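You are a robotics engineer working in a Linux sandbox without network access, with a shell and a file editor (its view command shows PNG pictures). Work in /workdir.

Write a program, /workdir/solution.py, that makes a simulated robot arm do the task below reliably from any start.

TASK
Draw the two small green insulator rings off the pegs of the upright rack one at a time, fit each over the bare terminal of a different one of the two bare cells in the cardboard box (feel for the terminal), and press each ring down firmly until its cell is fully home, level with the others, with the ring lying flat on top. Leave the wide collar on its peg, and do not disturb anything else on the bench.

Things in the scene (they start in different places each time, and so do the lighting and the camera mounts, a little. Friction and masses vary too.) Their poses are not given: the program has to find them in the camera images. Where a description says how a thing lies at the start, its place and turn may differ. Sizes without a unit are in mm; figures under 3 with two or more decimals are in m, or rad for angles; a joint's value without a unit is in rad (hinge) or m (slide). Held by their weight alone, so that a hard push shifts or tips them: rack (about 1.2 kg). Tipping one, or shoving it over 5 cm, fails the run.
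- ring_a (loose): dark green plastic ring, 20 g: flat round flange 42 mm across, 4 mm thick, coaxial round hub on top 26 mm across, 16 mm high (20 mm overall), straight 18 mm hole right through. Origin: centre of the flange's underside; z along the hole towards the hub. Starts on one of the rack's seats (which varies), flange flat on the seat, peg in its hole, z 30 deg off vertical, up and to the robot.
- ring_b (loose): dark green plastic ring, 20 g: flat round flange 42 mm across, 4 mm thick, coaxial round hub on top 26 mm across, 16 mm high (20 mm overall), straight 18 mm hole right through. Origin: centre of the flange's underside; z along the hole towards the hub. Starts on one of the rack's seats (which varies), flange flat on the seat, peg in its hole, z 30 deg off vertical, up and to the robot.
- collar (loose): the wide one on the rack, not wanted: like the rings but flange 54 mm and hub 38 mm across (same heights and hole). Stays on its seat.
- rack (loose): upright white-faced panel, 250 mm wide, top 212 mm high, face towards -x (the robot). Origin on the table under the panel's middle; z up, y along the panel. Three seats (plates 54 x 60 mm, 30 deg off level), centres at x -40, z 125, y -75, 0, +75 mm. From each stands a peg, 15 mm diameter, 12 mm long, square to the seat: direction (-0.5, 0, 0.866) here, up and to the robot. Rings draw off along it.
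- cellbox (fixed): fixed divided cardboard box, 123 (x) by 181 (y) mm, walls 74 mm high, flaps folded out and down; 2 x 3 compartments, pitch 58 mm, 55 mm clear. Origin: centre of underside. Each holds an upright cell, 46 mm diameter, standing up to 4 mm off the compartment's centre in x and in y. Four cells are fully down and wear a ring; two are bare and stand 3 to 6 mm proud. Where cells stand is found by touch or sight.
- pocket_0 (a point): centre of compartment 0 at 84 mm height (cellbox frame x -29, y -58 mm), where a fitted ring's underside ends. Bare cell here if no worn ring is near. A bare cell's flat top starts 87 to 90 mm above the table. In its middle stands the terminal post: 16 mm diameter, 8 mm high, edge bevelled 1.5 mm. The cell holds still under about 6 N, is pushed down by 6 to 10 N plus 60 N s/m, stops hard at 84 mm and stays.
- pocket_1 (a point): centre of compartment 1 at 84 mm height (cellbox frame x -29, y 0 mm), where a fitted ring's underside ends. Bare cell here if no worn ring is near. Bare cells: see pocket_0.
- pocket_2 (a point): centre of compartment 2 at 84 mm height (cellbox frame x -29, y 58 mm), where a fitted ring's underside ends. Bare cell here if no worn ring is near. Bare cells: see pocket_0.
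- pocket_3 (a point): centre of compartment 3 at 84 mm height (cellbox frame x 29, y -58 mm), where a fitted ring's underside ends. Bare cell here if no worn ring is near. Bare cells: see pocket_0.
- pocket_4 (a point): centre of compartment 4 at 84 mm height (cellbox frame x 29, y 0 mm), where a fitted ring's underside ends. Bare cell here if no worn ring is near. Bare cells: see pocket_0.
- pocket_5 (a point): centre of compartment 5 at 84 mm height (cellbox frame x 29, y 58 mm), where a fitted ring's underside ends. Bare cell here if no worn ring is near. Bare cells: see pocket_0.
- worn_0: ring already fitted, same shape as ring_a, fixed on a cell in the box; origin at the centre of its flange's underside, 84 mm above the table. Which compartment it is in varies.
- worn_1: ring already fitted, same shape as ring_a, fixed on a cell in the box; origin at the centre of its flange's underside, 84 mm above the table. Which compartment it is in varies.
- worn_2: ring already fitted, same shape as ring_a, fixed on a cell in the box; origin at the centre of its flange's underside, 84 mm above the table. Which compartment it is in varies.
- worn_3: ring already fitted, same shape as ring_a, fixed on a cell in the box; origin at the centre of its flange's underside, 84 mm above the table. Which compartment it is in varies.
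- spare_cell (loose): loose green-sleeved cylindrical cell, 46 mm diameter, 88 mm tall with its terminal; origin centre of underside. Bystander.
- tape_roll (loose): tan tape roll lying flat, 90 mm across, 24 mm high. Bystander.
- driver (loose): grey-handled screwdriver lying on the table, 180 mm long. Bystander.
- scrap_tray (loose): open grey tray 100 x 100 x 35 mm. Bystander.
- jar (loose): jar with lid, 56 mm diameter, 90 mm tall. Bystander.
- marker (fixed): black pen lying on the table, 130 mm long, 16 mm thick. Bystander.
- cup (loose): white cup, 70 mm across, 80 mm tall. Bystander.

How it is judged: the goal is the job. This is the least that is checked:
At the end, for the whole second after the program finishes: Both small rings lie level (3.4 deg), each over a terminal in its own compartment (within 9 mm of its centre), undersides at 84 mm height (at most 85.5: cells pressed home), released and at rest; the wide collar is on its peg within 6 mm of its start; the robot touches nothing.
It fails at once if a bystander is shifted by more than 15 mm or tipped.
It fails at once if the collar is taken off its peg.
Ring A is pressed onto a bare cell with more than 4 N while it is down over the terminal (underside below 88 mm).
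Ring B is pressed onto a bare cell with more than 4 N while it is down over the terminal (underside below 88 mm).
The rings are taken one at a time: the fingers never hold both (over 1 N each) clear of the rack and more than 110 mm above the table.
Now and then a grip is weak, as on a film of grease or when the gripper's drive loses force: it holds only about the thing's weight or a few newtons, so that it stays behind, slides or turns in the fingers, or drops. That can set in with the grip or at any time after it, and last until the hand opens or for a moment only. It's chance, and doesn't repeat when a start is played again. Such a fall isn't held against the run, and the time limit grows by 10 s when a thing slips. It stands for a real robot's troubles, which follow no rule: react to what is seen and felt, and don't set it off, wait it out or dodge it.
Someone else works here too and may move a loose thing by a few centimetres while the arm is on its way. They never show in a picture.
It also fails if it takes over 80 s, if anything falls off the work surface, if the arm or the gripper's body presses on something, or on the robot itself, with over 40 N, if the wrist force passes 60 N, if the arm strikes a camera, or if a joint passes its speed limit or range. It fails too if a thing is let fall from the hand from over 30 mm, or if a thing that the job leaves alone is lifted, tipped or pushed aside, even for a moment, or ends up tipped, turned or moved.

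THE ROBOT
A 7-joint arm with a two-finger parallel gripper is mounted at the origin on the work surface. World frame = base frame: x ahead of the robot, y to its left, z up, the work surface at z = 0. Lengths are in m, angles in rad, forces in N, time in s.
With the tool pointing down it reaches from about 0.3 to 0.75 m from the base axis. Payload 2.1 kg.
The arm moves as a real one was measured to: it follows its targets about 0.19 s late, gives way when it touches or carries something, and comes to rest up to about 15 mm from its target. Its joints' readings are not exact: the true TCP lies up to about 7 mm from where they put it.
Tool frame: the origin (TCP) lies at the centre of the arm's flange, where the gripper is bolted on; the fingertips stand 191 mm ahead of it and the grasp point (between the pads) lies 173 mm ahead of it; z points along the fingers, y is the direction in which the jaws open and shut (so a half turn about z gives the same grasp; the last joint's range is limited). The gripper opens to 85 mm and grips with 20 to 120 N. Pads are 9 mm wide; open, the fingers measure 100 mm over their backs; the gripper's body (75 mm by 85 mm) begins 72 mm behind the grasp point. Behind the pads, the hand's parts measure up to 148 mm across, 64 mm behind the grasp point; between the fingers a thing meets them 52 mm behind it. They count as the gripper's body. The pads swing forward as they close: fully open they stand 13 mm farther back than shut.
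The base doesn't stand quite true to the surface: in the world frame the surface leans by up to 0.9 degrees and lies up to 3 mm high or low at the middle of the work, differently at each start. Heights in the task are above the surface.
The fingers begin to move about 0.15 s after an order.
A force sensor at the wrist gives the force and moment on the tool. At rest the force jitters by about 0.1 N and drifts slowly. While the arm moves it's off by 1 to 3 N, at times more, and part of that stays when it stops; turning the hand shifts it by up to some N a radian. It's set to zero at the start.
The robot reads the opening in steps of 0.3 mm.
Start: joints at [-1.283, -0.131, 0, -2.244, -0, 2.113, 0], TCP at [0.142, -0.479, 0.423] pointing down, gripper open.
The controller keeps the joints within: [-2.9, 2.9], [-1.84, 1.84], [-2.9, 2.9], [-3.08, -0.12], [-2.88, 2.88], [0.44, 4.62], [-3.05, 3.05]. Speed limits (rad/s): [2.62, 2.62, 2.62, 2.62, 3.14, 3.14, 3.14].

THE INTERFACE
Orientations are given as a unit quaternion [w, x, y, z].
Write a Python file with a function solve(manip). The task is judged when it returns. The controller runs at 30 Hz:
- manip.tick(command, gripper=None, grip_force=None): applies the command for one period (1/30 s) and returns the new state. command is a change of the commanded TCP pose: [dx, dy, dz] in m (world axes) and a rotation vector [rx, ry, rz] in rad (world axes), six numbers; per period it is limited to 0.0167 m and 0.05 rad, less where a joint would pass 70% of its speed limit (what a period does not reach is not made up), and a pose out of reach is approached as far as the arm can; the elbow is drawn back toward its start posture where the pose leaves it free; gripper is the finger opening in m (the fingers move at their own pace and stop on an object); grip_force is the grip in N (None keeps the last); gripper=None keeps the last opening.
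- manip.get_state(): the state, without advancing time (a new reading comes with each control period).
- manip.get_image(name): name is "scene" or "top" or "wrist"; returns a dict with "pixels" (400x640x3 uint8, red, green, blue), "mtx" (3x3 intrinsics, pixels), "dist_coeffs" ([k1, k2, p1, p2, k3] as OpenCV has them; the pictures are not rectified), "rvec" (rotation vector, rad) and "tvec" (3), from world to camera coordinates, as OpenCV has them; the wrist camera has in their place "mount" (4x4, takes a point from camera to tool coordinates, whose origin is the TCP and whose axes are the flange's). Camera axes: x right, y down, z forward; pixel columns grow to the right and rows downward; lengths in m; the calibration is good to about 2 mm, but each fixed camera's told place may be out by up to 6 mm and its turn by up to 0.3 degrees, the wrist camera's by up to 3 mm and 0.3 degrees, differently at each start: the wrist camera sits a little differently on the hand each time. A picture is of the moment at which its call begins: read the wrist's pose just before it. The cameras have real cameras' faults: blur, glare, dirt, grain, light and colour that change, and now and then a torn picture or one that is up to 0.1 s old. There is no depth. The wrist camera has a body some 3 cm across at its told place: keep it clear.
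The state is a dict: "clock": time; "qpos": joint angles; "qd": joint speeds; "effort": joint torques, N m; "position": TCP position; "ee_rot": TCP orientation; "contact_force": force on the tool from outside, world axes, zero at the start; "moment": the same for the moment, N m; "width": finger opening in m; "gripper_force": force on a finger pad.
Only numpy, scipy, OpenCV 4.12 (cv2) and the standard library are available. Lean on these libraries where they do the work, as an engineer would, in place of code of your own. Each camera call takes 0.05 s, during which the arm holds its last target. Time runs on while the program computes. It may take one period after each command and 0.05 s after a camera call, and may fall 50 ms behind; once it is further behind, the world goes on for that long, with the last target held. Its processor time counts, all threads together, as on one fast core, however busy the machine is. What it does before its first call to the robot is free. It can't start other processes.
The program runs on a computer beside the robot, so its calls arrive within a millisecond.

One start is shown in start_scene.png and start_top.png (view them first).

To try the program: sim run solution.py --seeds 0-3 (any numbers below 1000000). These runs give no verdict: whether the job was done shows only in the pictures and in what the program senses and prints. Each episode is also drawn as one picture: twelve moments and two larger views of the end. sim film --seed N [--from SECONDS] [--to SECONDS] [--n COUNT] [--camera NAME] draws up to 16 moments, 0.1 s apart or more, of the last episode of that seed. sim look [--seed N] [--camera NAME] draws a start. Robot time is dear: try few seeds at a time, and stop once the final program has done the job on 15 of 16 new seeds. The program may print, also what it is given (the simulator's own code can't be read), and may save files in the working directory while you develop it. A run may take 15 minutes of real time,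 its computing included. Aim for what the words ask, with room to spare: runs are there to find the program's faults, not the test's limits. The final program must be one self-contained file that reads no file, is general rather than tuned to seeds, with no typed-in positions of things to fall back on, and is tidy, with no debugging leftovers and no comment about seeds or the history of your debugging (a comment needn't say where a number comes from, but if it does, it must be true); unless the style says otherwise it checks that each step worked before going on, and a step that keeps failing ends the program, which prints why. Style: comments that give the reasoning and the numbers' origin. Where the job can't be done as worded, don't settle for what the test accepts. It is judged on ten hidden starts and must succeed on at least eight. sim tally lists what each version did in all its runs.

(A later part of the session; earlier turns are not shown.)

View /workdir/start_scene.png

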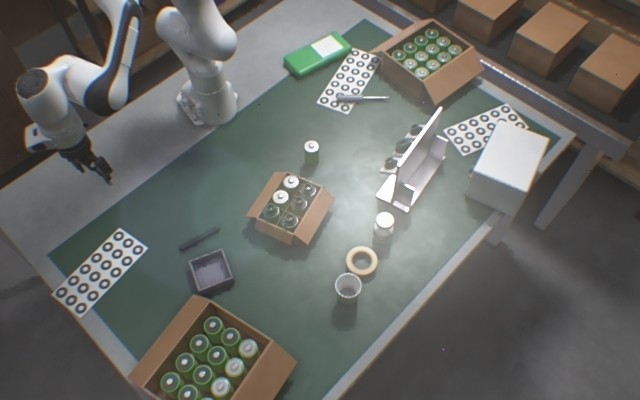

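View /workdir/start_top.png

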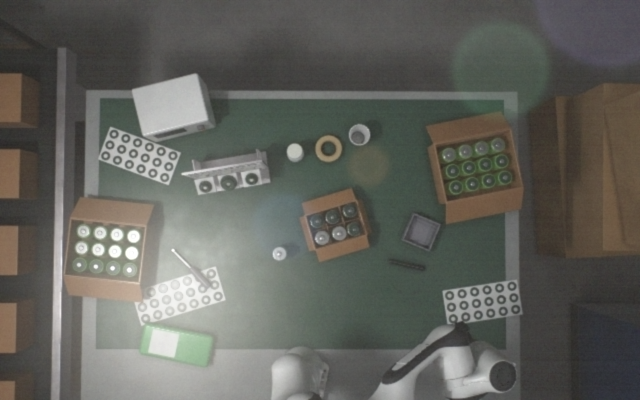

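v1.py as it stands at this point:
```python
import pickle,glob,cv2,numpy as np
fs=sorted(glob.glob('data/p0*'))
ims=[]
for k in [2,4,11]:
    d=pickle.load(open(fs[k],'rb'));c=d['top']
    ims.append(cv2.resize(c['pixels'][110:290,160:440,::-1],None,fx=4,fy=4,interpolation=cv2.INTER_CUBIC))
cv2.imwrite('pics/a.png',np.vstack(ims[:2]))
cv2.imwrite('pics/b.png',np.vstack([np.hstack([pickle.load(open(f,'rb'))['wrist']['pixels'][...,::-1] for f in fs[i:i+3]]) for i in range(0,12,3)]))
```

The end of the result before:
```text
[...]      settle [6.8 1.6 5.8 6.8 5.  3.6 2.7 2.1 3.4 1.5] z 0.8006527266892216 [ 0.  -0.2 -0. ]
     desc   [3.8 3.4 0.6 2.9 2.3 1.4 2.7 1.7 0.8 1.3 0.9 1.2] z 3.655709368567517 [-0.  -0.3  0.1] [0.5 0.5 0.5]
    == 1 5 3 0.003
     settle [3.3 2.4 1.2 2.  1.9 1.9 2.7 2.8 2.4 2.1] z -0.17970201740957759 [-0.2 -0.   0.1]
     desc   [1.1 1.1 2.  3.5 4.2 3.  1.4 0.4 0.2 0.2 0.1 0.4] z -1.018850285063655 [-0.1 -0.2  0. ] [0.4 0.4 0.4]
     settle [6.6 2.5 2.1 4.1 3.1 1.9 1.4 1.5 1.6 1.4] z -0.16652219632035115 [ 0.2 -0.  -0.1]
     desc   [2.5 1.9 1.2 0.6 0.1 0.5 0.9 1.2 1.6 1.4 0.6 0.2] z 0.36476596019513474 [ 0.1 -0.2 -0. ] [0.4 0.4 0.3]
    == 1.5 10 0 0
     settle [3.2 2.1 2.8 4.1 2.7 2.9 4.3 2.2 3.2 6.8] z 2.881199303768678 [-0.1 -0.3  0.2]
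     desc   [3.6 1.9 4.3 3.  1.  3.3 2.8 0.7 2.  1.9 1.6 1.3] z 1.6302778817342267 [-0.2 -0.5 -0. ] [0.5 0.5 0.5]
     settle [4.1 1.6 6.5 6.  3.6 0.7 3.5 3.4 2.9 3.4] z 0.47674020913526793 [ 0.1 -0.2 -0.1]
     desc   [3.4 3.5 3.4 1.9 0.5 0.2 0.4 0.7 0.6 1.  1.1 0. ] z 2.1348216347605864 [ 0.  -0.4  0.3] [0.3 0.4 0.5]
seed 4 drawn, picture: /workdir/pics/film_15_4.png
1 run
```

```bash
cd /workdir; python3 -c "import matplotlib; print(matplotlib.__version__)"; python3 -c "import mujoco" ; which gcc g++ cc; python3 -c "import numba"; cat > plot.py <<'E'
import cv2,numpy as np
COL=[(0,0,220),(0,150,0),(220,0,0),(0,140,220),(180,0,180),(150,150,0),(0,0,0)]
def plot(t,panels,fn,W=1800,H=210):
    out=[]
    for name,A in panels:
        A=np.asarray(A,float).reshape(len(t),-1); im=np.full((H,W,3),255,np.uint8); lo,hi=np.nanmin(A),np.nanmax(A)+1e-9
        fx=lambda x:60+(x-t[0])/(t[-1]-t[0])*(W-70); fy=lambda y:H-15-(y-lo)/(hi-lo)*(H-25)
        for x in np.arange(np.ceil(t[0]),t[-1],1): cv2.line(im,(int(fx(x)),0),(int(fx(x)),H),(225,)*3); cv2.putText(im,'%d'%x,(int(fx(x)),H-2),0,.35,(0,0,0))
        st=10**np.floor(np.log10((hi-lo)/2)); st*=1 if (hi-lo)/st<8 else 2
        for y in np.arange(np.ceil(lo/st)*st,hi,st): cv2.line(im,(60,int(fy(y))),(W,int(fy(y))),(225,)*3 if abs(y)>1e-9 else (150,)*3); cv2.putText(im,'%.4g'%round(y,6),(2,int(fy(y))+4),0,.35,(0,0,0))
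        for k in range(A.shape[1]): cv2.polylines(im,[np.c_[fx(t),fy(A[:,k])].astype(np.int32)],False,COL[k%7],1,cv2.LINE_AA)
        cv2.putText(im,name,(70,14),0,.5,(0,0,0)); out.append(im)
    cv2.imwrite(fn,np.vstack(out))
E
cat > v6.py <<'E'
import pickle,glob,numpy as np
from plot import plot
L=pickle.load(open(sorted(glob.glob('data/p1*'))[1],'rb'))['log']
L=[l for l in L if 5.3<l['clock']<14]
t=np.array([l['clock'] for l in L]); g=lambda k:np.array([l[k] for l in L])
plot(t,[('cmd',(g('cp')-g('cp')[0])*1e3),('pos',(g('position')-g('cp')[0])*1e3),('q mrad',(g('qpos')-g('qpos')[20])*1e3),('qd',g('qd')),('eff',g('effort')-g('effort')[20])],'pics/a.png',H=300)
print(g('qpos')[0])
E
python3 v6.py
```

View /workdir/pics/a.png

```text
[-0.45391218  0.2503475   0.12414301 -2.04070097 -0.02427182  2.30724823
 -0.414839  ]
Traceback (most recent call last):
  File "<string>", line 1, in <module>
    import matplotlib; print(matplotlib.__version__)
    ^^^^^^^^^^^^^^^^^
ModuleNotFoundError: No module named 'matplotlib'
which: no gcc in (/usr/local/sbin:/usr/local/bin:/usr/sbin:/usr/bin:/sbin:/bin)
which: no g++ in (/usr/local/sbin:/usr/local/bin:/usr/sbin:/usr/bin:/sbin:/bin)
which: no cc in (/usr/local/sbin:/usr/local/bin:/usr/sbin:/usr/bin:/sbin:/bin)
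Traceback (most recent call last):
  File "<string>", line 1, in <module>
    import numba
ModuleNotFoundError: No module named 'numba'
```

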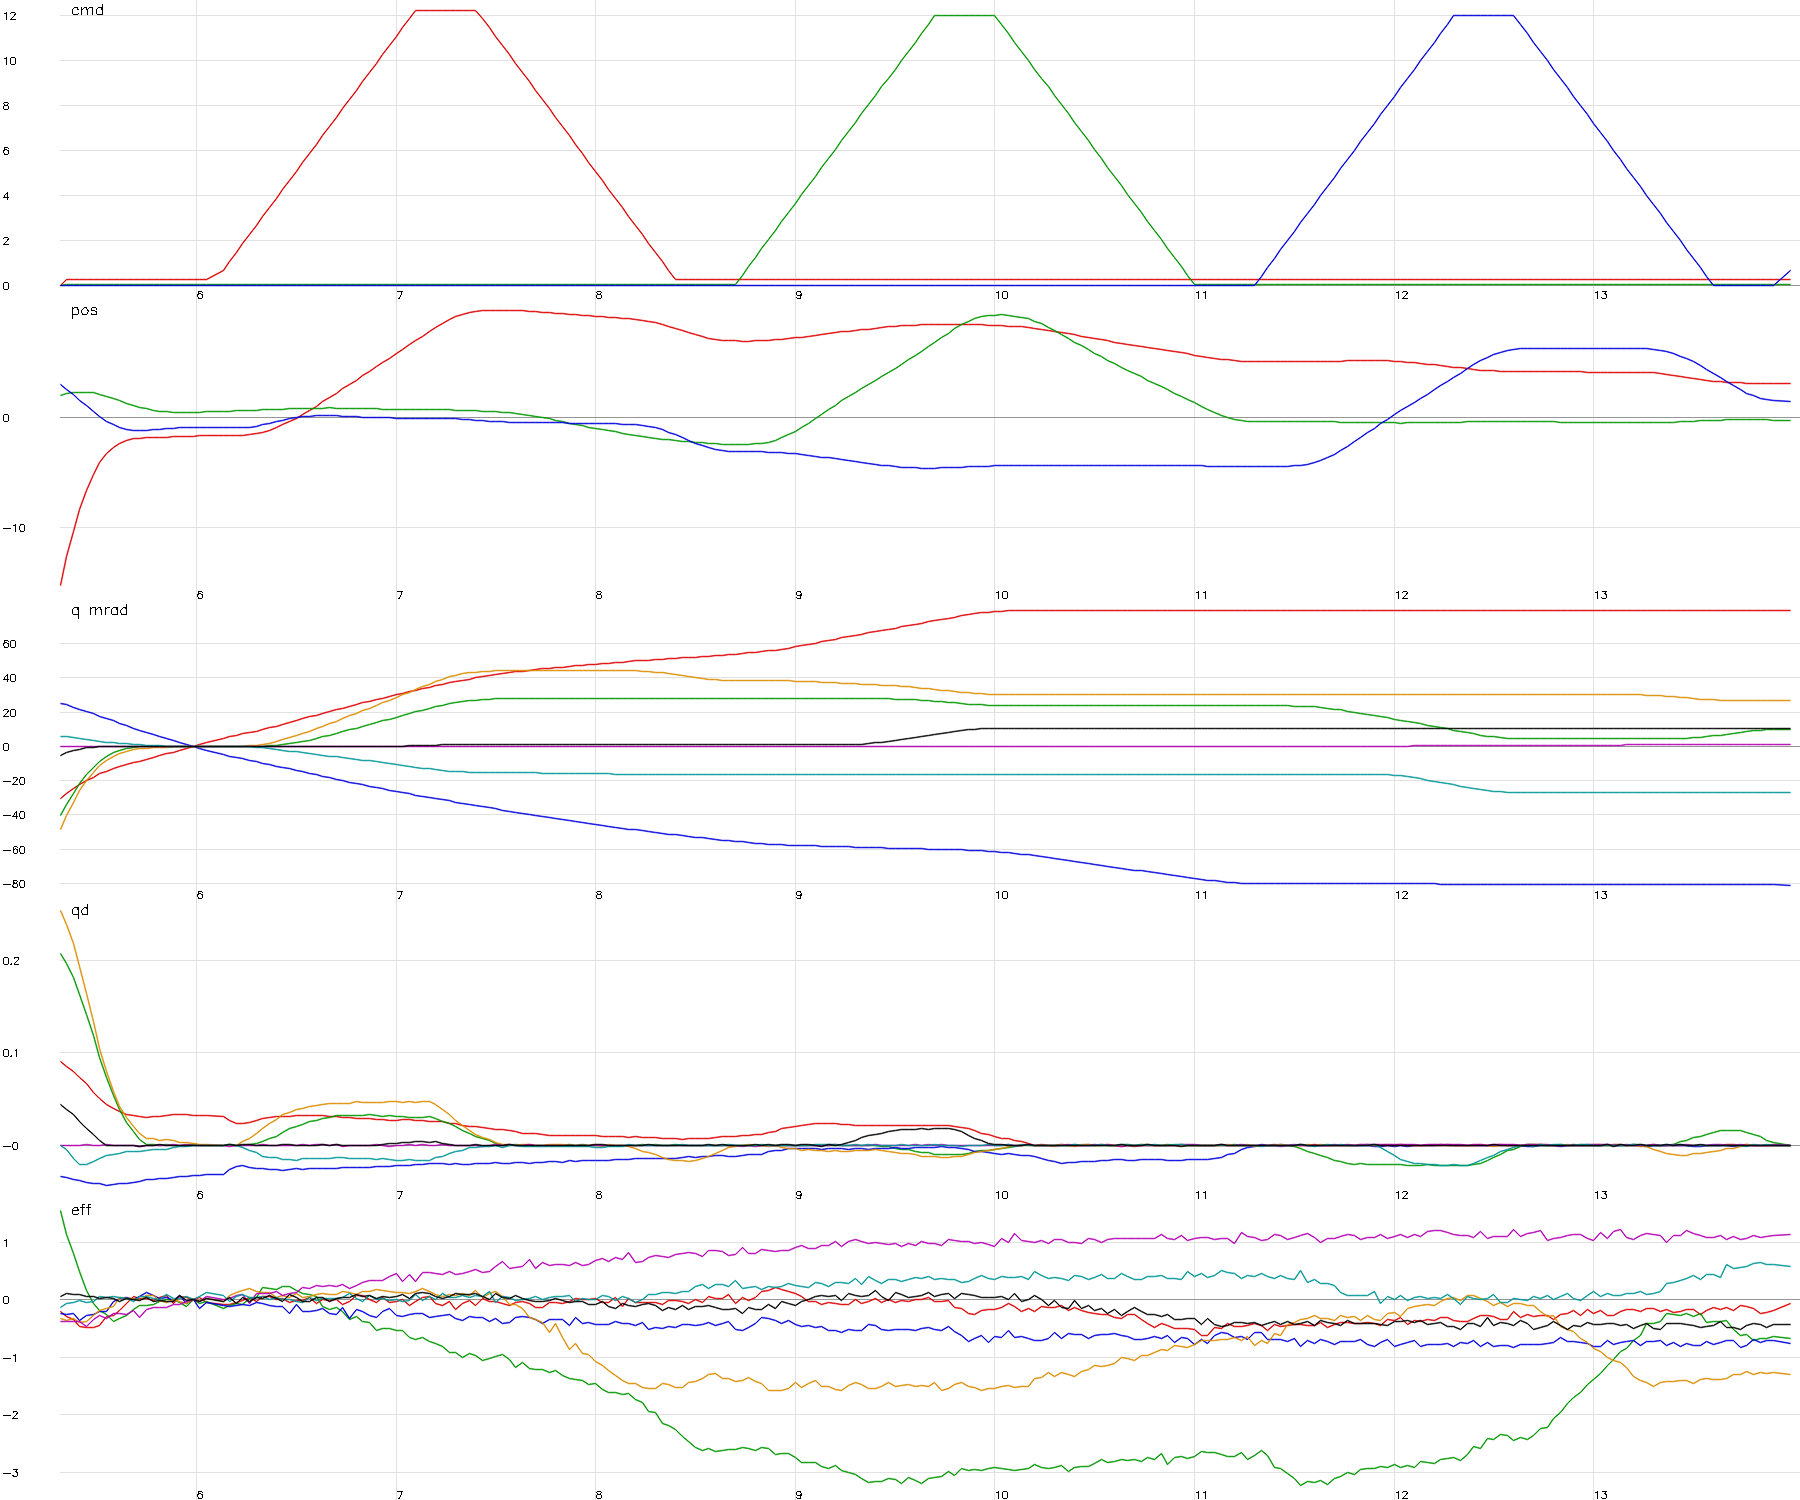

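```bash
cd /workdir; cat > kin.py <<'E'
import numpy as np
from scipy.spatial.transform import Rotation as Rot
DH=[(0,.333,0),(0,0,-1),(0,.316,1),(.0825,0,1),(-.0825,.384,-1),(0,0,1),(.088,.107,1)]
def frames(q):
    T=np.eye(4);out=[]
    for (a,d,k),t in zip(DH,q):
        ca,sa=(1,0) if k==0 else (0,k); c,s=np.cos(t),np.sin(t)
        T=T@np.array([[c,-s,0,a],[s*ca,c*ca,-sa,-sa*d],[s*sa,c*sa,ca,ca*d],[0,0,0,1]]);out.append(T)
    return np.array(out)
def jac(F,p=None):
    p=F[-1,:3,3] if p is None else p
    return np.vstack([np.cross(F[:,:3,2],p-F[:,:3,3]).T,F[:,:3,2].T])
Q0=np.array([-1.283,-0.131,0,-2.244,0,2.113,0])
def ik(q,p,R,al):
    F=frames(q);J=jac(F); Ji=np.linalg.pinv(J); q=q+al*(np.eye(7)-Ji@J)@(Q0-q)
    for i in range(2):
        F=frames(q);J=jac(F); E=R@F[-1,:3,:3].T; w=.5*np.array([E[2,1]-E[1,2],E[0,2]-E[2,0],E[1,0]-E[0,1]])
        q=q+J.T@np.linalg.solve(J@J.T,np.r_[p-F[-1,:3,3],w])
    return q
E
cat > id1.py <<'E'
from kin import *
import pickle,glob
from plot import plot
np.set_printoptions(precision=3,suppress=True,linewidth=200)
D=[]
for f in sorted(glob.glob('data/p1*')):
    L=pickle.load(open(f,'rb'))['log']; g=lambda k:np.array([l[k] for l in L])
    q=g('qpos'); F=frames(q[300])[-1]; print(F[:3,3]-L[300]['position'],(Rot.from_matrix(F[:3,:3]).inv()*Rot.from_quat(L[300]['ee_rot'],scalar_first=True)).as_rotvec())
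    for al in (.005,.01,.015,.02,.03,.05):
        qc=q[0].copy();QC=[]
        for l in L: qc=ik(qc,l['cp'],Rot.from_quat(l['cR']).as_matrix(),al);QC.append(qc)
        QC=np.array(QC); print(al,(QC[:-6]-q[6:]).std(0),(QC[:-6]-q[6:]).mean(0))
E
python3 id1.py
```

```text
[-0.  0.  0.] [0. 0. 0.]
0.005 [0.182 0.039 0.189 0.026 0.124 0.034 0.091] [-0.454  0.015  0.465 -0.003 -0.111 -0.02   0.078]
0.01 [0.178 0.038 0.185 0.026 0.122 0.033 0.089] [-0.449  0.014  0.459 -0.003 -0.108 -0.02   0.076]
0.015 [0.176 0.037 0.182 0.026 0.12  0.032 0.088] [-0.446  0.013  0.456 -0.003 -0.106 -0.019  0.074]
0.02 [0.175 0.037 0.181 0.025 0.119 0.031 0.087] [-0.444  0.013  0.454 -0.003 -0.104 -0.019  0.073]
0.03 [0.172 0.036 0.179 0.025 0.118 0.03  0.086] [-0.441  0.012  0.451 -0.004 -0.102 -0.018  0.072]
0.05 [0.17  0.036 0.177 0.025 0.116 0.029 0.085] [-0.437  0.011  0.447 -0.004 -0.1   -0.017  0.07 ]
[-0.  0.  0.] [0. 0. 0.]
0.005 [0.119 0.059 0.142 0.023 0.298 0.024 0.212] [-0.328 -0.018  0.356  0.     0.05  -0.024 -0.039]
0.01 [0.116 0.054 0.134 0.022 0.272 0.023 0.193] [-0.324 -0.014  0.35  -0.001  0.035 -0.022 -0.029]
0.015 [0.114 0.051 0.129 0.021 0.253 0.022 0.18 ] [-0.319 -0.012  0.344 -0.001  0.025 -0.021 -0.021]
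0.02 [0.114 0.049 0.126 0.021 0.24  0.021 0.17 ] [-0.316 -0.01   0.34  -0.002  0.018 -0.02  -0.016]
0.03 [0.114 0.046 0.124 0.021 0.223 0.021 0.157] [-0.311 -0.008  0.334 -0.003  0.008 -0.019 -0.009]
0.05 [0.115 0.043 0.124 0.02  0.206 0.02  0.146] [-0.306 -0.006  0.328 -0.003 -0.001 -0.017 -0.002]
```

```bash
cd /workdir; cat > id2.py <<'E'
from kin import *
import pickle,glob
np.set_printoptions(precision=4,suppress=True,linewidth=200)
A=[];b=[]
for f in sorted(glob.glob('data/p1*')):
    L=pickle.load(open(f,'rb'))['log']; g=lambda k:np.array([l[k] for l in L])
    q=g('qpos');qd=g('qd');t=g('clock')
    for i in range(8,len(L)-1):
        J=jac(frames(q[i])); n=np.linalg.svd(J)[2][-1]; n*=np.sign(n[2])
        A.append(n*(Q0-q[i])); b.append(n@qd[i])
        if i%25==0: print('%.1f'%t[i],q[i],'%.4f'%b[-1],n)
A=np.array(A);b=np.array(b);x=np.linalg.lstsq(A,b,rcond=None)[0];print(x,b.std(),(A@x-b).std())
E
python3 id2.py
```

```text
0.9 [-1.1353 -0.2365  0.1187 -2.3727  0.0196  2.1129 -0.0541] -0.0654 [-0.7009 -0.0194  0.6733  0.0007  0.1841 -0.003  -0.1453]
1.8 [-0.6948 -0.2409  0.3763 -2.401   0.0861  2.1754 -0.1309] -0.1623 [-0.6923 -0.0643  0.6686  0.0036  0.2084 -0.0143 -0.1612]
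2.6 [-0.4776  0.0105  0.392  -2.1707  0.0082  2.18   -0.1591] -0.1861 [-0.7063  0.0031  0.7078 -0.     -0.0098  0.0001  0.0072]
3.5 [-0.3798  0.0355  0.2924 -2.1757  0.0012  2.2061 -0.1633] -0.1460 [-0.7042  0.0075  0.7088 -0.     -0.0326  0.      0.0236]
4.3 [-0.3039  0.128   0.2158 -2.218  -0.0183  2.3289 -0.1633] -0.1042 [-0.6947  0.0195  0.7021  0.0004 -0.1263 -0.0015  0.0898]
5.2 [-0.2409  0.168   0.1627 -2.1539 -0.0186  2.3304 -0.1621] -0.0912 [-0.6863  0.019   0.6992  0.0006 -0.1634 -0.002   0.1143]
6.0 [-0.193   0.2421  0.1211 -2.0651 -0.0211  2.3255 -0.1567] -0.0567 [-0.6676  0.0197  0.6907  0.0009 -0.2289 -0.0031  0.1563]
6.9 [-0.1626  0.2559  0.0912 -2.0411 -0.0211  2.3168 -0.1567] -0.0405 [-0.6637  0.0156  0.6899  0.0009 -0.2387 -0.0033  0.1621]
7.7 [-0.1411  0.2702  0.0697 -2.0207 -0.0211  2.3103 -0.1567] -0.0265 [-0.6596  0.0125  0.6886  0.001  -0.2494 -0.0034  0.1684]
8.6 [-0.1277  0.2702  0.0546 -2.0261 -0.0211  2.3093 -0.1567] -0.0189 [-0.6601  0.0098  0.6884  0.001  -0.2489 -0.0034  0.1684]
9.4 [-0.1103  0.2702  0.0471 -2.0272 -0.0211  2.3093 -0.1542] -0.0168 [-0.6602  0.0085  0.6883  0.001  -0.2488 -0.0034  0.1684]
10.2 [-0.0952  0.2702  0.0404 -2.0277 -0.0211  2.3093 -0.1448] -0.0111 [-0.6603  0.0073  0.6883  0.001  -0.2487 -0.0034  0.1683]
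11.1 [-0.0952  0.2702  0.0252 -2.0277 -0.0211  2.3093 -0.1449] -0.0128 [-0.6603  0.0047  0.6884  0.001  -0.2486 -0.0034  0.1683]
11.9 [-0.0952  0.2642  0.0228 -2.0277 -0.0211  2.3076 -0.1448] -0.0006 [-0.6617  0.0041  0.6898  0.001  -0.2432 -0.0033  0.1647]
12.7 [-0.0952  0.2498  0.0222 -2.0277 -0.0211  2.2941 -0.1448] -0.0007 [-0.6653  0.0038  0.6935  0.0009 -0.2288 -0.0032  0.1552]
13.6 [-0.0938  0.2498  0.0207 -2.035  -0.0211  2.2941 -0.1448] -0.0017 [-0.6658  0.0036  0.693   0.0009 -0.2286 -0.0032  0.1554]
14.4 [-0.0927  0.2168  0.0195 -2.0042 -0.0211  2.2268 -0.1448] -0.0007 [-0.6723  0.003   0.7033  0.0008 -0.191  -0.0028  0.1301]
15.3 [-0.0479  0.1064  0.0336 -1.9963 -0.0065  2.1747 -0.1159] -0.0167 [-0.6921  0.0025  0.7128  0.0001 -0.0933 -0.0004  0.0641]
16.1 [ 0.1083 -0.0484  0.1694 -2.3121 -0.1099  2.6632  0.254 ] -0.0314 [-0.7046 -0.0062  0.7044 -0.0014  0.0698  0.0036 -0.0494]
16.9 [ 0.1451 -0.0611  0.2086 -2.3588 -0.2998  2.7758  0.4999] -0.0579 [-0.7002 -0.0103  0.7028 -0.0056  0.1013  0.0125 -0.0723]
17.8 [ 0.1675  0.0074  0.1621 -2.3602 -0.4133  2.848   0.5873] -0.1047 [-0.7073  0.0011  0.7067  0.001  -0.0134 -0.0021  0.0097]
18.7 [ 0.2275  0.1126  0.0864 -2.3098 -0.4828  2.8962  0.6417] -0.0855 [-0.6883  0.0108  0.6783  0.0183 -0.2059 -0.035   0.149 ]
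19.6 [ 0.3718  0.1511  0.0524 -2.2468 -0.5552  2.8686  0.8053] -0.1016 [-0.6758  0.0106  0.6714  0.0243 -0.2437 -0.0512  0.1724]
0.9 [-1.1599 -0.1624  0.0993 -2.2963  0.0038  2.1146 -0.0863] -0.0556 [-0.7084 -0.0114  0.6865  0.0001  0.1296 -0.0004 -0.1002]
1.8 [-0.8279 -0.1062  0.2881 -2.2701  0.0242  2.166  -0.307 ] -0.1345 [-0.709  -0.0222  0.6952  0.0004  0.0929 -0.0018 -0.0699]
2.6 [-0.6546  0.0759  0.2987 -2.0913 -0.0132  2.1662 -0.4188] -0.1371 [-0.6983  0.0163  0.7108  0.0002 -0.068  -0.0007  0.0485]
3.5 [-0.5811  0.0994  0.2224 -2.0949 -0.0137  2.188  -0.4239] -0.1122 [-0.6954  0.0157  0.7102  0.0002 -0.0885 -0.0009  0.0627]
4.3 [-0.5233  0.1871  0.1633 -2.1353 -0.0243  2.306  -0.4238] -0.0762 [-0.6825  0.0211  0.6979  0.0008 -0.1772 -0.0029  0.1238]
5.2 [-0.4668  0.2223  0.1283 -2.0767 -0.0243  2.3072 -0.4209] -0.0773 [-0.6729  0.0193  0.6948  0.001  -0.2085 -0.0033  0.1432]
6.0 [-0.4223  0.2908  0.0977 -1.992  -0.0243  2.3016 -0.4097] -0.0439 [-0.6529  0.0186  0.6864  0.0012 -0.2655 -0.0042  0.1778]
6.9 [-0.3961  0.3046  0.0748 -1.9681 -0.0243  2.2926 -0.4097] -0.0335 [-0.6485  0.0148  0.6857  0.0012 -0.2748 -0.0043  0.1829]
7.7 [-0.3782  0.3185  0.0578 -1.9479 -0.0243  2.286  -0.4087] -0.0202 [-0.6441  0.0119  0.6846  0.0013 -0.2845 -0.0045  0.1882]
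8.6 [-0.3707  0.3185  0.0449 -1.9527 -0.0243  2.2854 -0.4087] -0.0131 [-0.6446  0.0093  0.6843  0.0013 -0.284  -0.0045  0.1882]
9.4 [-0.3564  0.3185  0.0397 -1.9561 -0.0243  2.2854 -0.4076] -0.0136 [-0.6449  0.0083  0.6841  0.0013 -0.2838 -0.0045  0.1883]
10.2 [-0.3438  0.3144  0.0347 -1.962  -0.0243  2.2854 -0.3991] -0.0106 [-0.6464  0.0072  0.6846  0.0013 -0.2804 -0.0044  0.1864]
11.1 [-0.3438  0.3144  0.0208 -1.962  -0.0243  2.2854 -0.3991] -0.0110 [-0.6465  0.0044  0.6846  0.0013 -0.2803 -0.0044  0.1864]
11.9 [-0.3438  0.3087  0.0187 -1.962  -0.0242  2.2854 -0.3991] -0.0008 [-0.6478  0.0039  0.6859  0.0012 -0.276  -0.0043  0.1835]
12.7 [-0.3438  0.2954  0.0183 -1.962  -0.0236  2.2747 -0.3991] -0.0003 [-0.6513  0.0037  0.6896  0.0012 -0.2635 -0.0041  0.1754]
13.6 [-0.3438  0.2965  0.018  -1.9646 -0.0233  2.2747 -0.3991] -0.0003 [-0.6513  0.0037  0.6892  0.0011 -0.2643 -0.004   0.1761]
14.4 [-0.3438  0.268   0.0178 -1.9302 -0.0231  2.2051 -0.3991] 0.0010 [-0.6575  0.0033  0.7007  0.001  -0.2305 -0.0037  0.1535]
15.3 [-0.2909  0.086   0.0475 -2.0238  0.0316  2.1682 -0.3956] -0.0303 [-0.696   0.0027  0.7122 -0.0005 -0.0749  0.0017  0.0521]
16.1 [ 0.041  -0.3989  0.3066 -2.6524  0.2224  2.6606 -0.1213] -0.1613 [-0.5568 -0.0631  0.5888  0.019   0.4718 -0.0495 -0.3375]
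16.9 [ 0.1539 -0.4684  0.4204 -2.7381  0.1901  2.7936  0.0966] -0.1631 [-0.44   -0.0823  0.5143  0.0203  0.5945 -0.0424 -0.4236]
17.8 [ 0.1574 -0.363   0.3979 -2.7525  0.049   2.9255  0.2008] -0.1835 [-0.4076 -0.0591  0.5123  0.0055  0.6112 -0.0085 -0.4407]
18.7 [ 0.0745 -0.2273  0.4461 -2.7219 -0.0989  3.0174  0.3106] -0.0726 [-0.439  -0.0507  0.5459 -0.0106  0.5725  0.0128 -0.4226]
19.6 [ 0.0274 -0.2022  0.6053 -2.6681 -0.3004  3.0073  0.6125] -0.1738 [-0.4724 -0.0758  0.5606 -0.0303  0.5409  0.0397 -0.4022]
[0.0108 0.802  0.647  7.0026 2.0214 5.4518 0.1535] 0.056638777131675956 0.022039967205072956
```

```bash
cd /workdir; sed -i 's/@(Q0-q)$/@(WN*(Q0-q))/; s/^def ik/WN=np.array([0,0,1,0,0,0,0.])\ndef ik/' kin.py; sed -i 's/(.005,.01,.015,.02,.03,.05)/(.018,.02,.022,.025)/' id1.py; python3 id1.py; python3 - <<'E'
import kin,numpy as np
kin.WN[:]=[0,1,1,1,0,0,0]
exec(open('id1.py').read())
kin.WN[:]=[0,1,1,1,1,1,0]
exec(open('id1.py').read())
E
```

```text
[-0.  0.  0.] [0. 0. 0.]
0.018 [0.019 0.019 0.022 0.021 0.02  0.018 0.022] [-0.027 -0.009  0.026 -0.007 -0.011 -0.007  0.01 ]
0.02 [0.016 0.019 0.017 0.021 0.019 0.018 0.021] [-0.015 -0.009  0.013 -0.007 -0.008 -0.007  0.008]
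0.022 [0.013 0.019 0.014 0.021 0.019 0.018 0.02 ] [-0.005 -0.009  0.003 -0.007 -0.006 -0.007  0.007]
0.025 [0.013 0.019 0.012 0.021 0.018 0.018 0.019] [ 0.008 -0.01  -0.01  -0.007 -0.003 -0.007  0.005]
[-0.  0.  0.] [0. 0. 0.]
0.018 [0.017 0.021 0.022 0.022 0.025 0.018 0.018] [-0.025 -0.01   0.025 -0.007  0.008 -0.007 -0.004]
0.02 [0.013 0.021 0.017 0.022 0.019 0.018 0.016] [-0.014 -0.01   0.013 -0.007  0.006 -0.007 -0.002]
0.022 [0.012 0.021 0.014 0.022 0.018 0.018 0.016] [-0.005 -0.01   0.003 -0.007  0.004 -0.007 -0.001]
0.025 [0.015 0.021 0.015 0.022 0.022 0.018 0.019] [ 0.007 -0.009 -0.011 -0.006  0.002 -0.007  0.001]
[-0.  0.  0.] [0. 0. 0.]
0.018 [0.019 0.019 0.022 0.021 0.02  0.018 0.021] [-0.023 -0.009  0.021 -0.007 -0.01  -0.007  0.009]
0.02 [0.016 0.019 0.017 0.021 0.019 0.018 0.02 ] [-0.011 -0.009  0.009 -0.007 -0.007 -0.007  0.007]
0.022 [0.013 0.019 0.013 0.021 0.019 0.018 0.02 ] [-0.001 -0.009 -0.001 -0.007 -0.005 -0.007  0.006]
0.025 [0.013 0.019 0.012 0.021 0.018 0.018 0.019] [ 0.011 -0.01  -0.013 -0.007 -0.002 -0.007  0.004]
[-0.  0.  0.] [0. 0. 0.]
0.018 [0.016 0.021 0.02  0.022 0.021 0.018 0.016] [-0.019 -0.01   0.018 -0.007  0.007 -0.007 -0.003]
0.02 [0.013 0.021 0.015 0.022 0.018 0.018 0.015] [-0.009 -0.01   0.007 -0.007  0.005 -0.007 -0.001]
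0.022 [0.012 0.021 0.013 0.022 0.019 0.018 0.017] [ 0.    -0.009 -0.003 -0.007  0.003 -0.007  0.   ]
0.025 [0.017 0.021 0.018 0.022 0.025 0.019 0.022] [ 0.012 -0.009 -0.016 -0.006  0.    -0.007  0.002]
[-0.  0.  0.] [0. 0. 0.]
0.018 [0.015 0.019 0.018 0.021 0.019 0.018 0.02 ] [-0.017 -0.009  0.015 -0.007 -0.008 -0.007  0.008]
0.02 [0.011 0.019 0.012 0.021 0.018 0.018 0.019] [-0.006 -0.009  0.004 -0.007 -0.005 -0.007  0.006]
0.022 [0.007 0.019 0.006 0.02  0.017 0.018 0.018] [ 0.004 -0.009 -0.006 -0.008 -0.003 -0.006  0.005]
0.025 [0.009 0.019 0.004 0.02  0.016 0.018 0.017] [ 0.016 -0.01  -0.018 -0.008 -0.    -0.006  0.003]
[-0.  0.  0.] [0. 0. 0.]
0.018 [0.013 0.021 0.014 0.022 0.016 0.018 0.015] [-0.011 -0.009  0.009 -0.007  0.002 -0.007  0.001]
0.02 [0.009 0.021 0.009 0.022 0.017 0.018 0.017] [-0.002 -0.009 -0.002 -0.007 -0.    -0.007  0.002]
0.022 [0.009 0.021 0.007 0.022 0.022 0.018 0.02 ] [ 0.007 -0.009 -0.011 -0.007 -0.002 -0.007  0.004]
0.025 [0.013 0.021 0.011 0.022 0.029 0.019 0.025] [ 0.017 -0.008 -0.022 -0.007 -0.004 -0.007  0.005]
```

```bash
cd /workdir; sed -i 's/^WN=.*/WN=np.array([0,1,1,1,1,1,0.])/' kin.py; cat > id3.py <<'E'
from kin import *
import pickle,glob
from plot import plot
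np.set_printoptions(precision=2,suppress=True,linewidth=200)
def grav(F):
    cols=[]
    for k in range(1,7):
        for a in range(3):
            c=np.cross(F[:,:3,2],F[k,:3,a])[:,2]*9.81; c[k+1:]=0; cols.append(c)
    return np.array(cols).T
D=[]
for f in sorted(glob.glob('data/p1*')):
    L=pickle.load(open(f,'rb'))['log']; g=lambda k:np.array([l[k] for l in L]); q=g('qpos')
    qc=q[0].copy();QC=[]
    for l in L: qc=ik(qc,l['cp'],Rot.from_quat(l['cR']).as_matrix(),.02);QC.append(qc)
    D.append((g('clock'),q,g('qd'),g('effort'),np.array(QC)))
for d in (0,.02,.04,.06,.08,.1,.13):
    A=[];b=[]
    for t,q,qd,ef,QC in D:
        Qd=np.array([np.interp(t-d,t,QC[:,j]) for j in range(7)]).T
        for i in range(5,len(t)):
            F=frames(q[i]);J=jac(F);e=Qd[i]-q[i]
            A.append(np.c_[np.diag(e),J[:3].T@J[:3]@e,J[3:].T@J[3:]@e,-np.diag(qd[i]),-J[:3].T@J[:3]@qd[i],-J[3:].T@J[3:]@qd[i],np.eye(7),grav(F)]);b.append(ef[i])
    A=np.array(A);b=np.array(b);x=np.linalg.lstsq(A.reshape(-1,A.shape[2]),b.ravel(),rcond=1e-8)[0]; r=A@x-b
    print(d,r.std(0),'\n  K',x[:9],'D',x[9:18],'b',x[18:25])
    if d==.06:
        tau=b-A[:,:,25:]@x[25:]; n=len(D[0][0])-5; qd=np.vstack([k[2][5:] for k in D])
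        plot(D[0][0][5:],[('j%d'%j,np.c_[tau[:n,j],np.tanh(qd[:n,j]/.005)*.5,r[:n,j]]) for j in range(7)],'pics/a.png')
E
python3 id3.py
```

View /workdir/pics/a.png

```text
0 [0.27 0.35 0.26 0.27 0.16 0.17 0.1 ] 
  K [  1.2   21.24  13.07  19.95  31.1   21.93  10.88 254.7   10.29] D [ 0.71  4.54  0.41  4.34  4.8   2.88  1.75 37.58  2.33] b [ 0.17 -5.08 -0.96 -1.06  0.44 -0.71 -0.05]
0.02 [0.24 0.29 0.25 0.21 0.14 0.12 0.09] 
  K [  2.57  21.84  13.14  21.42  31.51  23.52  10.99 306.18  11.34] D [ 0.63  4.82 -0.15  4.62  4.36  2.83  1.61 41.31  2.27] b [ 0.17 -4.23 -0.94 -1.08  0.39 -1.13 -0.05]
0.04 [0.21 0.21 0.23 0.15 0.13 0.08 0.07] 
  K [  4.42  21.95  12.41  22.42  31.36  24.68  10.78 369.06  12.7 ] D [ 0.48  5.03 -0.93  4.79  3.78  2.61  1.42 44.83  2.21] b [ 0.17 -2.99 -0.9  -1.35  0.31 -1.4  -0.05]
0.06 [0.17 0.15 0.23 0.11 0.12 0.06 0.06] 
  K [  6.59  21.73  10.88  22.69  30.69  25.22  10.29 438.44  14.3 ] D [ 0.22  5.2  -1.87  4.79  3.1   2.21  1.2  46.81  2.12] b [ 0.17 -1.3  -0.85 -1.94  0.2  -1.5  -0.04]
0.08 [0.16 0.16 0.24 0.13 0.13 0.07 0.05] 
  K [  9.01  21.47   8.57  22.19  29.68  25.22   9.65 505.98  15.98] D [-0.14  5.31 -2.87  4.61  2.36  1.69  0.97 45.98  1.97] b [ 0.17  0.7  -0.79 -2.8   0.07 -1.46 -0.04]
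0.1 [0.19 0.24 0.28 0.19 0.14 0.1  0.06] 
  K [ 11.77  21.5    5.24  20.99  28.51  24.87   8.99 562.14  17.48] D [-0.59  5.37 -3.85  4.3   1.63  1.1   0.76 41.65  1.74] b [ 0.17  2.87 -0.71 -3.81 -0.07 -1.26 -0.04]
0.13 [0.27 0.42 0.34 0.31 0.16 0.13 0.08] 
  K [ 14.8   22.65   0.78  18.85  27.26  24.36   8.39 589.24  18.56] D [-1.27  5.11 -4.73  3.58  0.61  0.26  0.47 27.59  1.24] b [ 0.18  5.45 -0.63 -5.02 -0.23 -1.09 -0.03]
```

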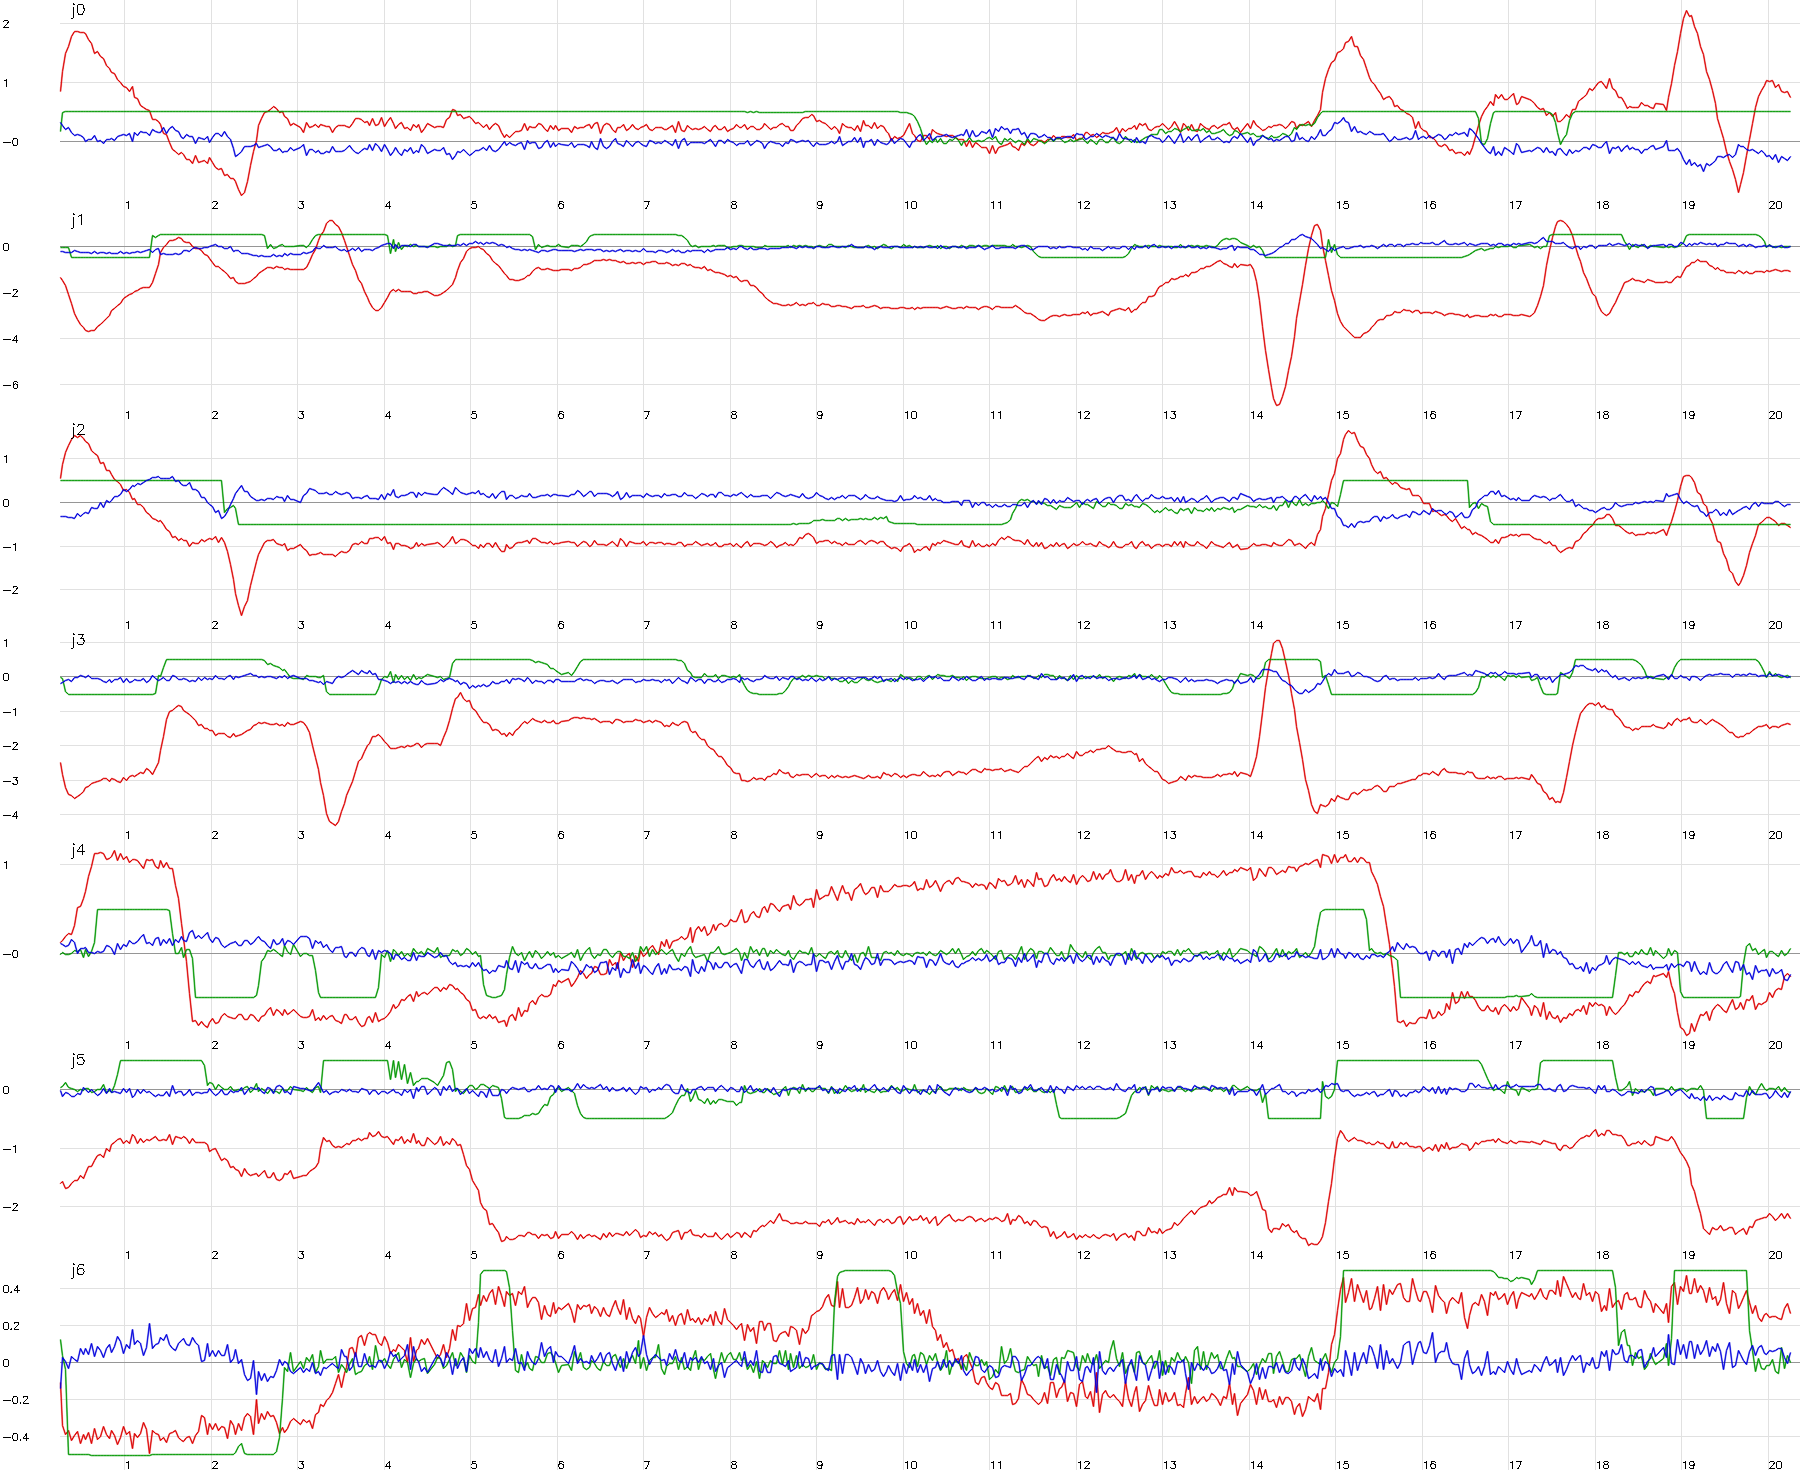

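```bash
cd /workdir; cat > armsim.py <<'E'
from kin import *
MS=[4.97,.647,3.23,3.59,1.23,1.67,.735,1.1]
CM=np.array([(.0039,.0021,-.0476),(-.003,-.0287,.0035),(.0275,.0393,-.0665),(-.0532,.1044,.0275),(-.012,.0411,-.0384),(.0601,-.0141,-.0105),(.0105,-.0043,-.045),(0,0,.05)])
IN=[.01,.02,.025,.025,.02,.005,.008,.003]
def mass(F,arm):
    M=np.eye(7)*arm
    for k in range(8):
        j=min(k,6); J=jac(F,F[j,:3,:3]@CM[k]+F[j,:3,3]); J[:,j+1:]=0
        M=M+MS[k]*J[:3].T@J[:3]+IN[k]*J[3:].T@J[3:]
    return M
KQ=np.array([40,30,50,25,35,25,10.]);KX=np.array([400]*3+[15.]*3);DQ=np.array([4,6,5,5,3,2,1.]);DX=np.array([37]*3+[2.]*3)
class Sim:
    def __init__(s,q=Q0,fc=(.3,1.1,.5,.85,.85,.75,.38),bias=np.zeros(7),delay=.06,arm=.1,visc=0.):
        s.q=np.array(q,float);s.v=np.zeros(7);s.qc=s.q.copy();F=frames(s.q)[-1];s.cp=F[:3,3].copy();s.cR=F[:3,:3].copy()
        s.fc=np.array(fc);s.bias=bias;s.delay=delay;s.arm=arm;s.visc=visc;s.t=0;s.H=[s.q.copy()]*8;s.f=np.zeros(7)
    def get_state(s):
        F=frames(s.q)[-1]
        return dict(clock=s.t,qpos=s.q.copy(),qd=s.v.copy(),position=F[:3,3],ee_rot=Rot.from_matrix(F[:3,:3]).as_quat(scalar_first=True),contact_force=np.zeros(3),width=.085,gripper_force=0.,moment=np.zeros(3))
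    def tick(s,c,gripper=None,grip_force=None,hold=False):
        if not hold:
            s.cp=s.cp+c[:3];s.cR=Rot.from_rotvec(c[3:]).as_matrix()@s.cR; s.qc=ik(s.qc,s.cp,s.cR,.02)
        s.H=s.H[1:]+[s.qc]; F=frames(s.q);J=jac(F);K=np.diag(KQ)+J.T@(KX[:,None]*J);D=np.diag(DQ+s.visc)+J.T@(DX[:,None]*J)
        n=5;dt=1/30/n;M=mass(F,s.arm);Ai=np.linalg.inv(M+dt*D);d=np.diag(Ai)
        for i in range(n):
            x=6+(i+1)/n-s.delay*30;k=min(int(x),6);qd=s.H[k]+(x-k)*(s.H[k+1]-s.H[k])
            v=Ai@(M@s.v+dt*(K@(qd-s.q)+s.bias+s.f))
            for it in range(4):
                for j in range(7):
                    fn=min(max(s.f[j]-v[j]/(d[j]*dt),-s.fc[j]),s.fc[j])
                    if fn!=s.f[j]: v=v+Ai[j]*(dt*(fn-s.f[j]));s.f[j]=fn
            s.v=v;s.q=s.q+dt*v
        s.t+=1/30
        return s.get_state()
E
cat > id4.py <<'E'
from armsim import *
import pickle,glob
from plot import plot
from scipy.optimize import least_squares
from multiprocessing import Pool
np.set_printoptions(precision=3,suppress=True,linewidth=200)
Ls=[pickle.load(open(f,'rb'))['log'] for f in sorted(glob.glob('data/p1*'))]
def tip(s): return s['position']+Rot.from_quat(s['ee_rot'],scalar_first=True).apply([0,0,.191])
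def run(x,L):
    s=Sim(L[0]['qpos'],np.abs(x[:7]),x[7:14],x[14],abs(x[15]),x[16]);E=[];t=L[0]['clock']-1/30
    for l in L:
        for k in range(int(round((l['clock']-t)*30-1-.01))): s.tick(None,hold=True)
        t=l['clock']
        st=s.tick(np.r_[l['cp']-s.cp,(Rot.from_quat(l['cR'])*Rot.from_matrix(s.cR).inv()).as_rotvec()])
        E.append(np.r_[(tip(st)-tip(l)),st['position']-l['position'],(st['qpos']-l['qpos'])*.1]*1e3)
    return np.array(E)
x0=np.r_[.3,1.1,.5,.85,.85,.75,.38,np.zeros(7),.06,.1,0.1]
def fit(L):
    def jac_(x):
        r=f(x);return np.array([(f(x+h*e)-r)/h for e,h in zip(np.eye(17),[.05]*14+[.005,.02,.1])]).T
    f=lambda x:run(x,L).ravel()
    return least_squares(f,x0,jac_,loss='soft_l1',max_nfev=8).x
with Pool(2) as p: X=p.map(fit,Ls)
for x,L in zip(X,Ls): print(x,run(x0,L).std(0)[:6],run(x,L).std(0)[:6])
E=run(x,L);plot(np.array([l['clock'] for l in L]),[('tip',E[:,:3]),('tcp',E[:,3:6]),('q',E[:,6:])],'pics/a.png')
E
OMP_NUM_THREADS=1 OPENBLAS_NUM_THREADS=1 python3 id4.py
```

```text
[-0.187  1.155  0.312  0.779  0.827  0.734  0.39   0.083  0.711 -0.463  0.26   0.238  0.209 -0.011  0.079  0.001  0.216] [1.341 2.084 0.783 1.303 1.928 0.78 ] [0.434 0.896 0.318 0.495 0.589 0.321]
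[ 0.296  1.021  0.5    0.822  0.87   0.774  0.364  0.031  0.381  0.001  0.2    0.023  0.229 -0.016  0.076  0.068  0.085] [2.091 1.994 0.807 2.201 1.632 0.793] [1.182 0.801 0.492 1.219 0.672 0.415]
```

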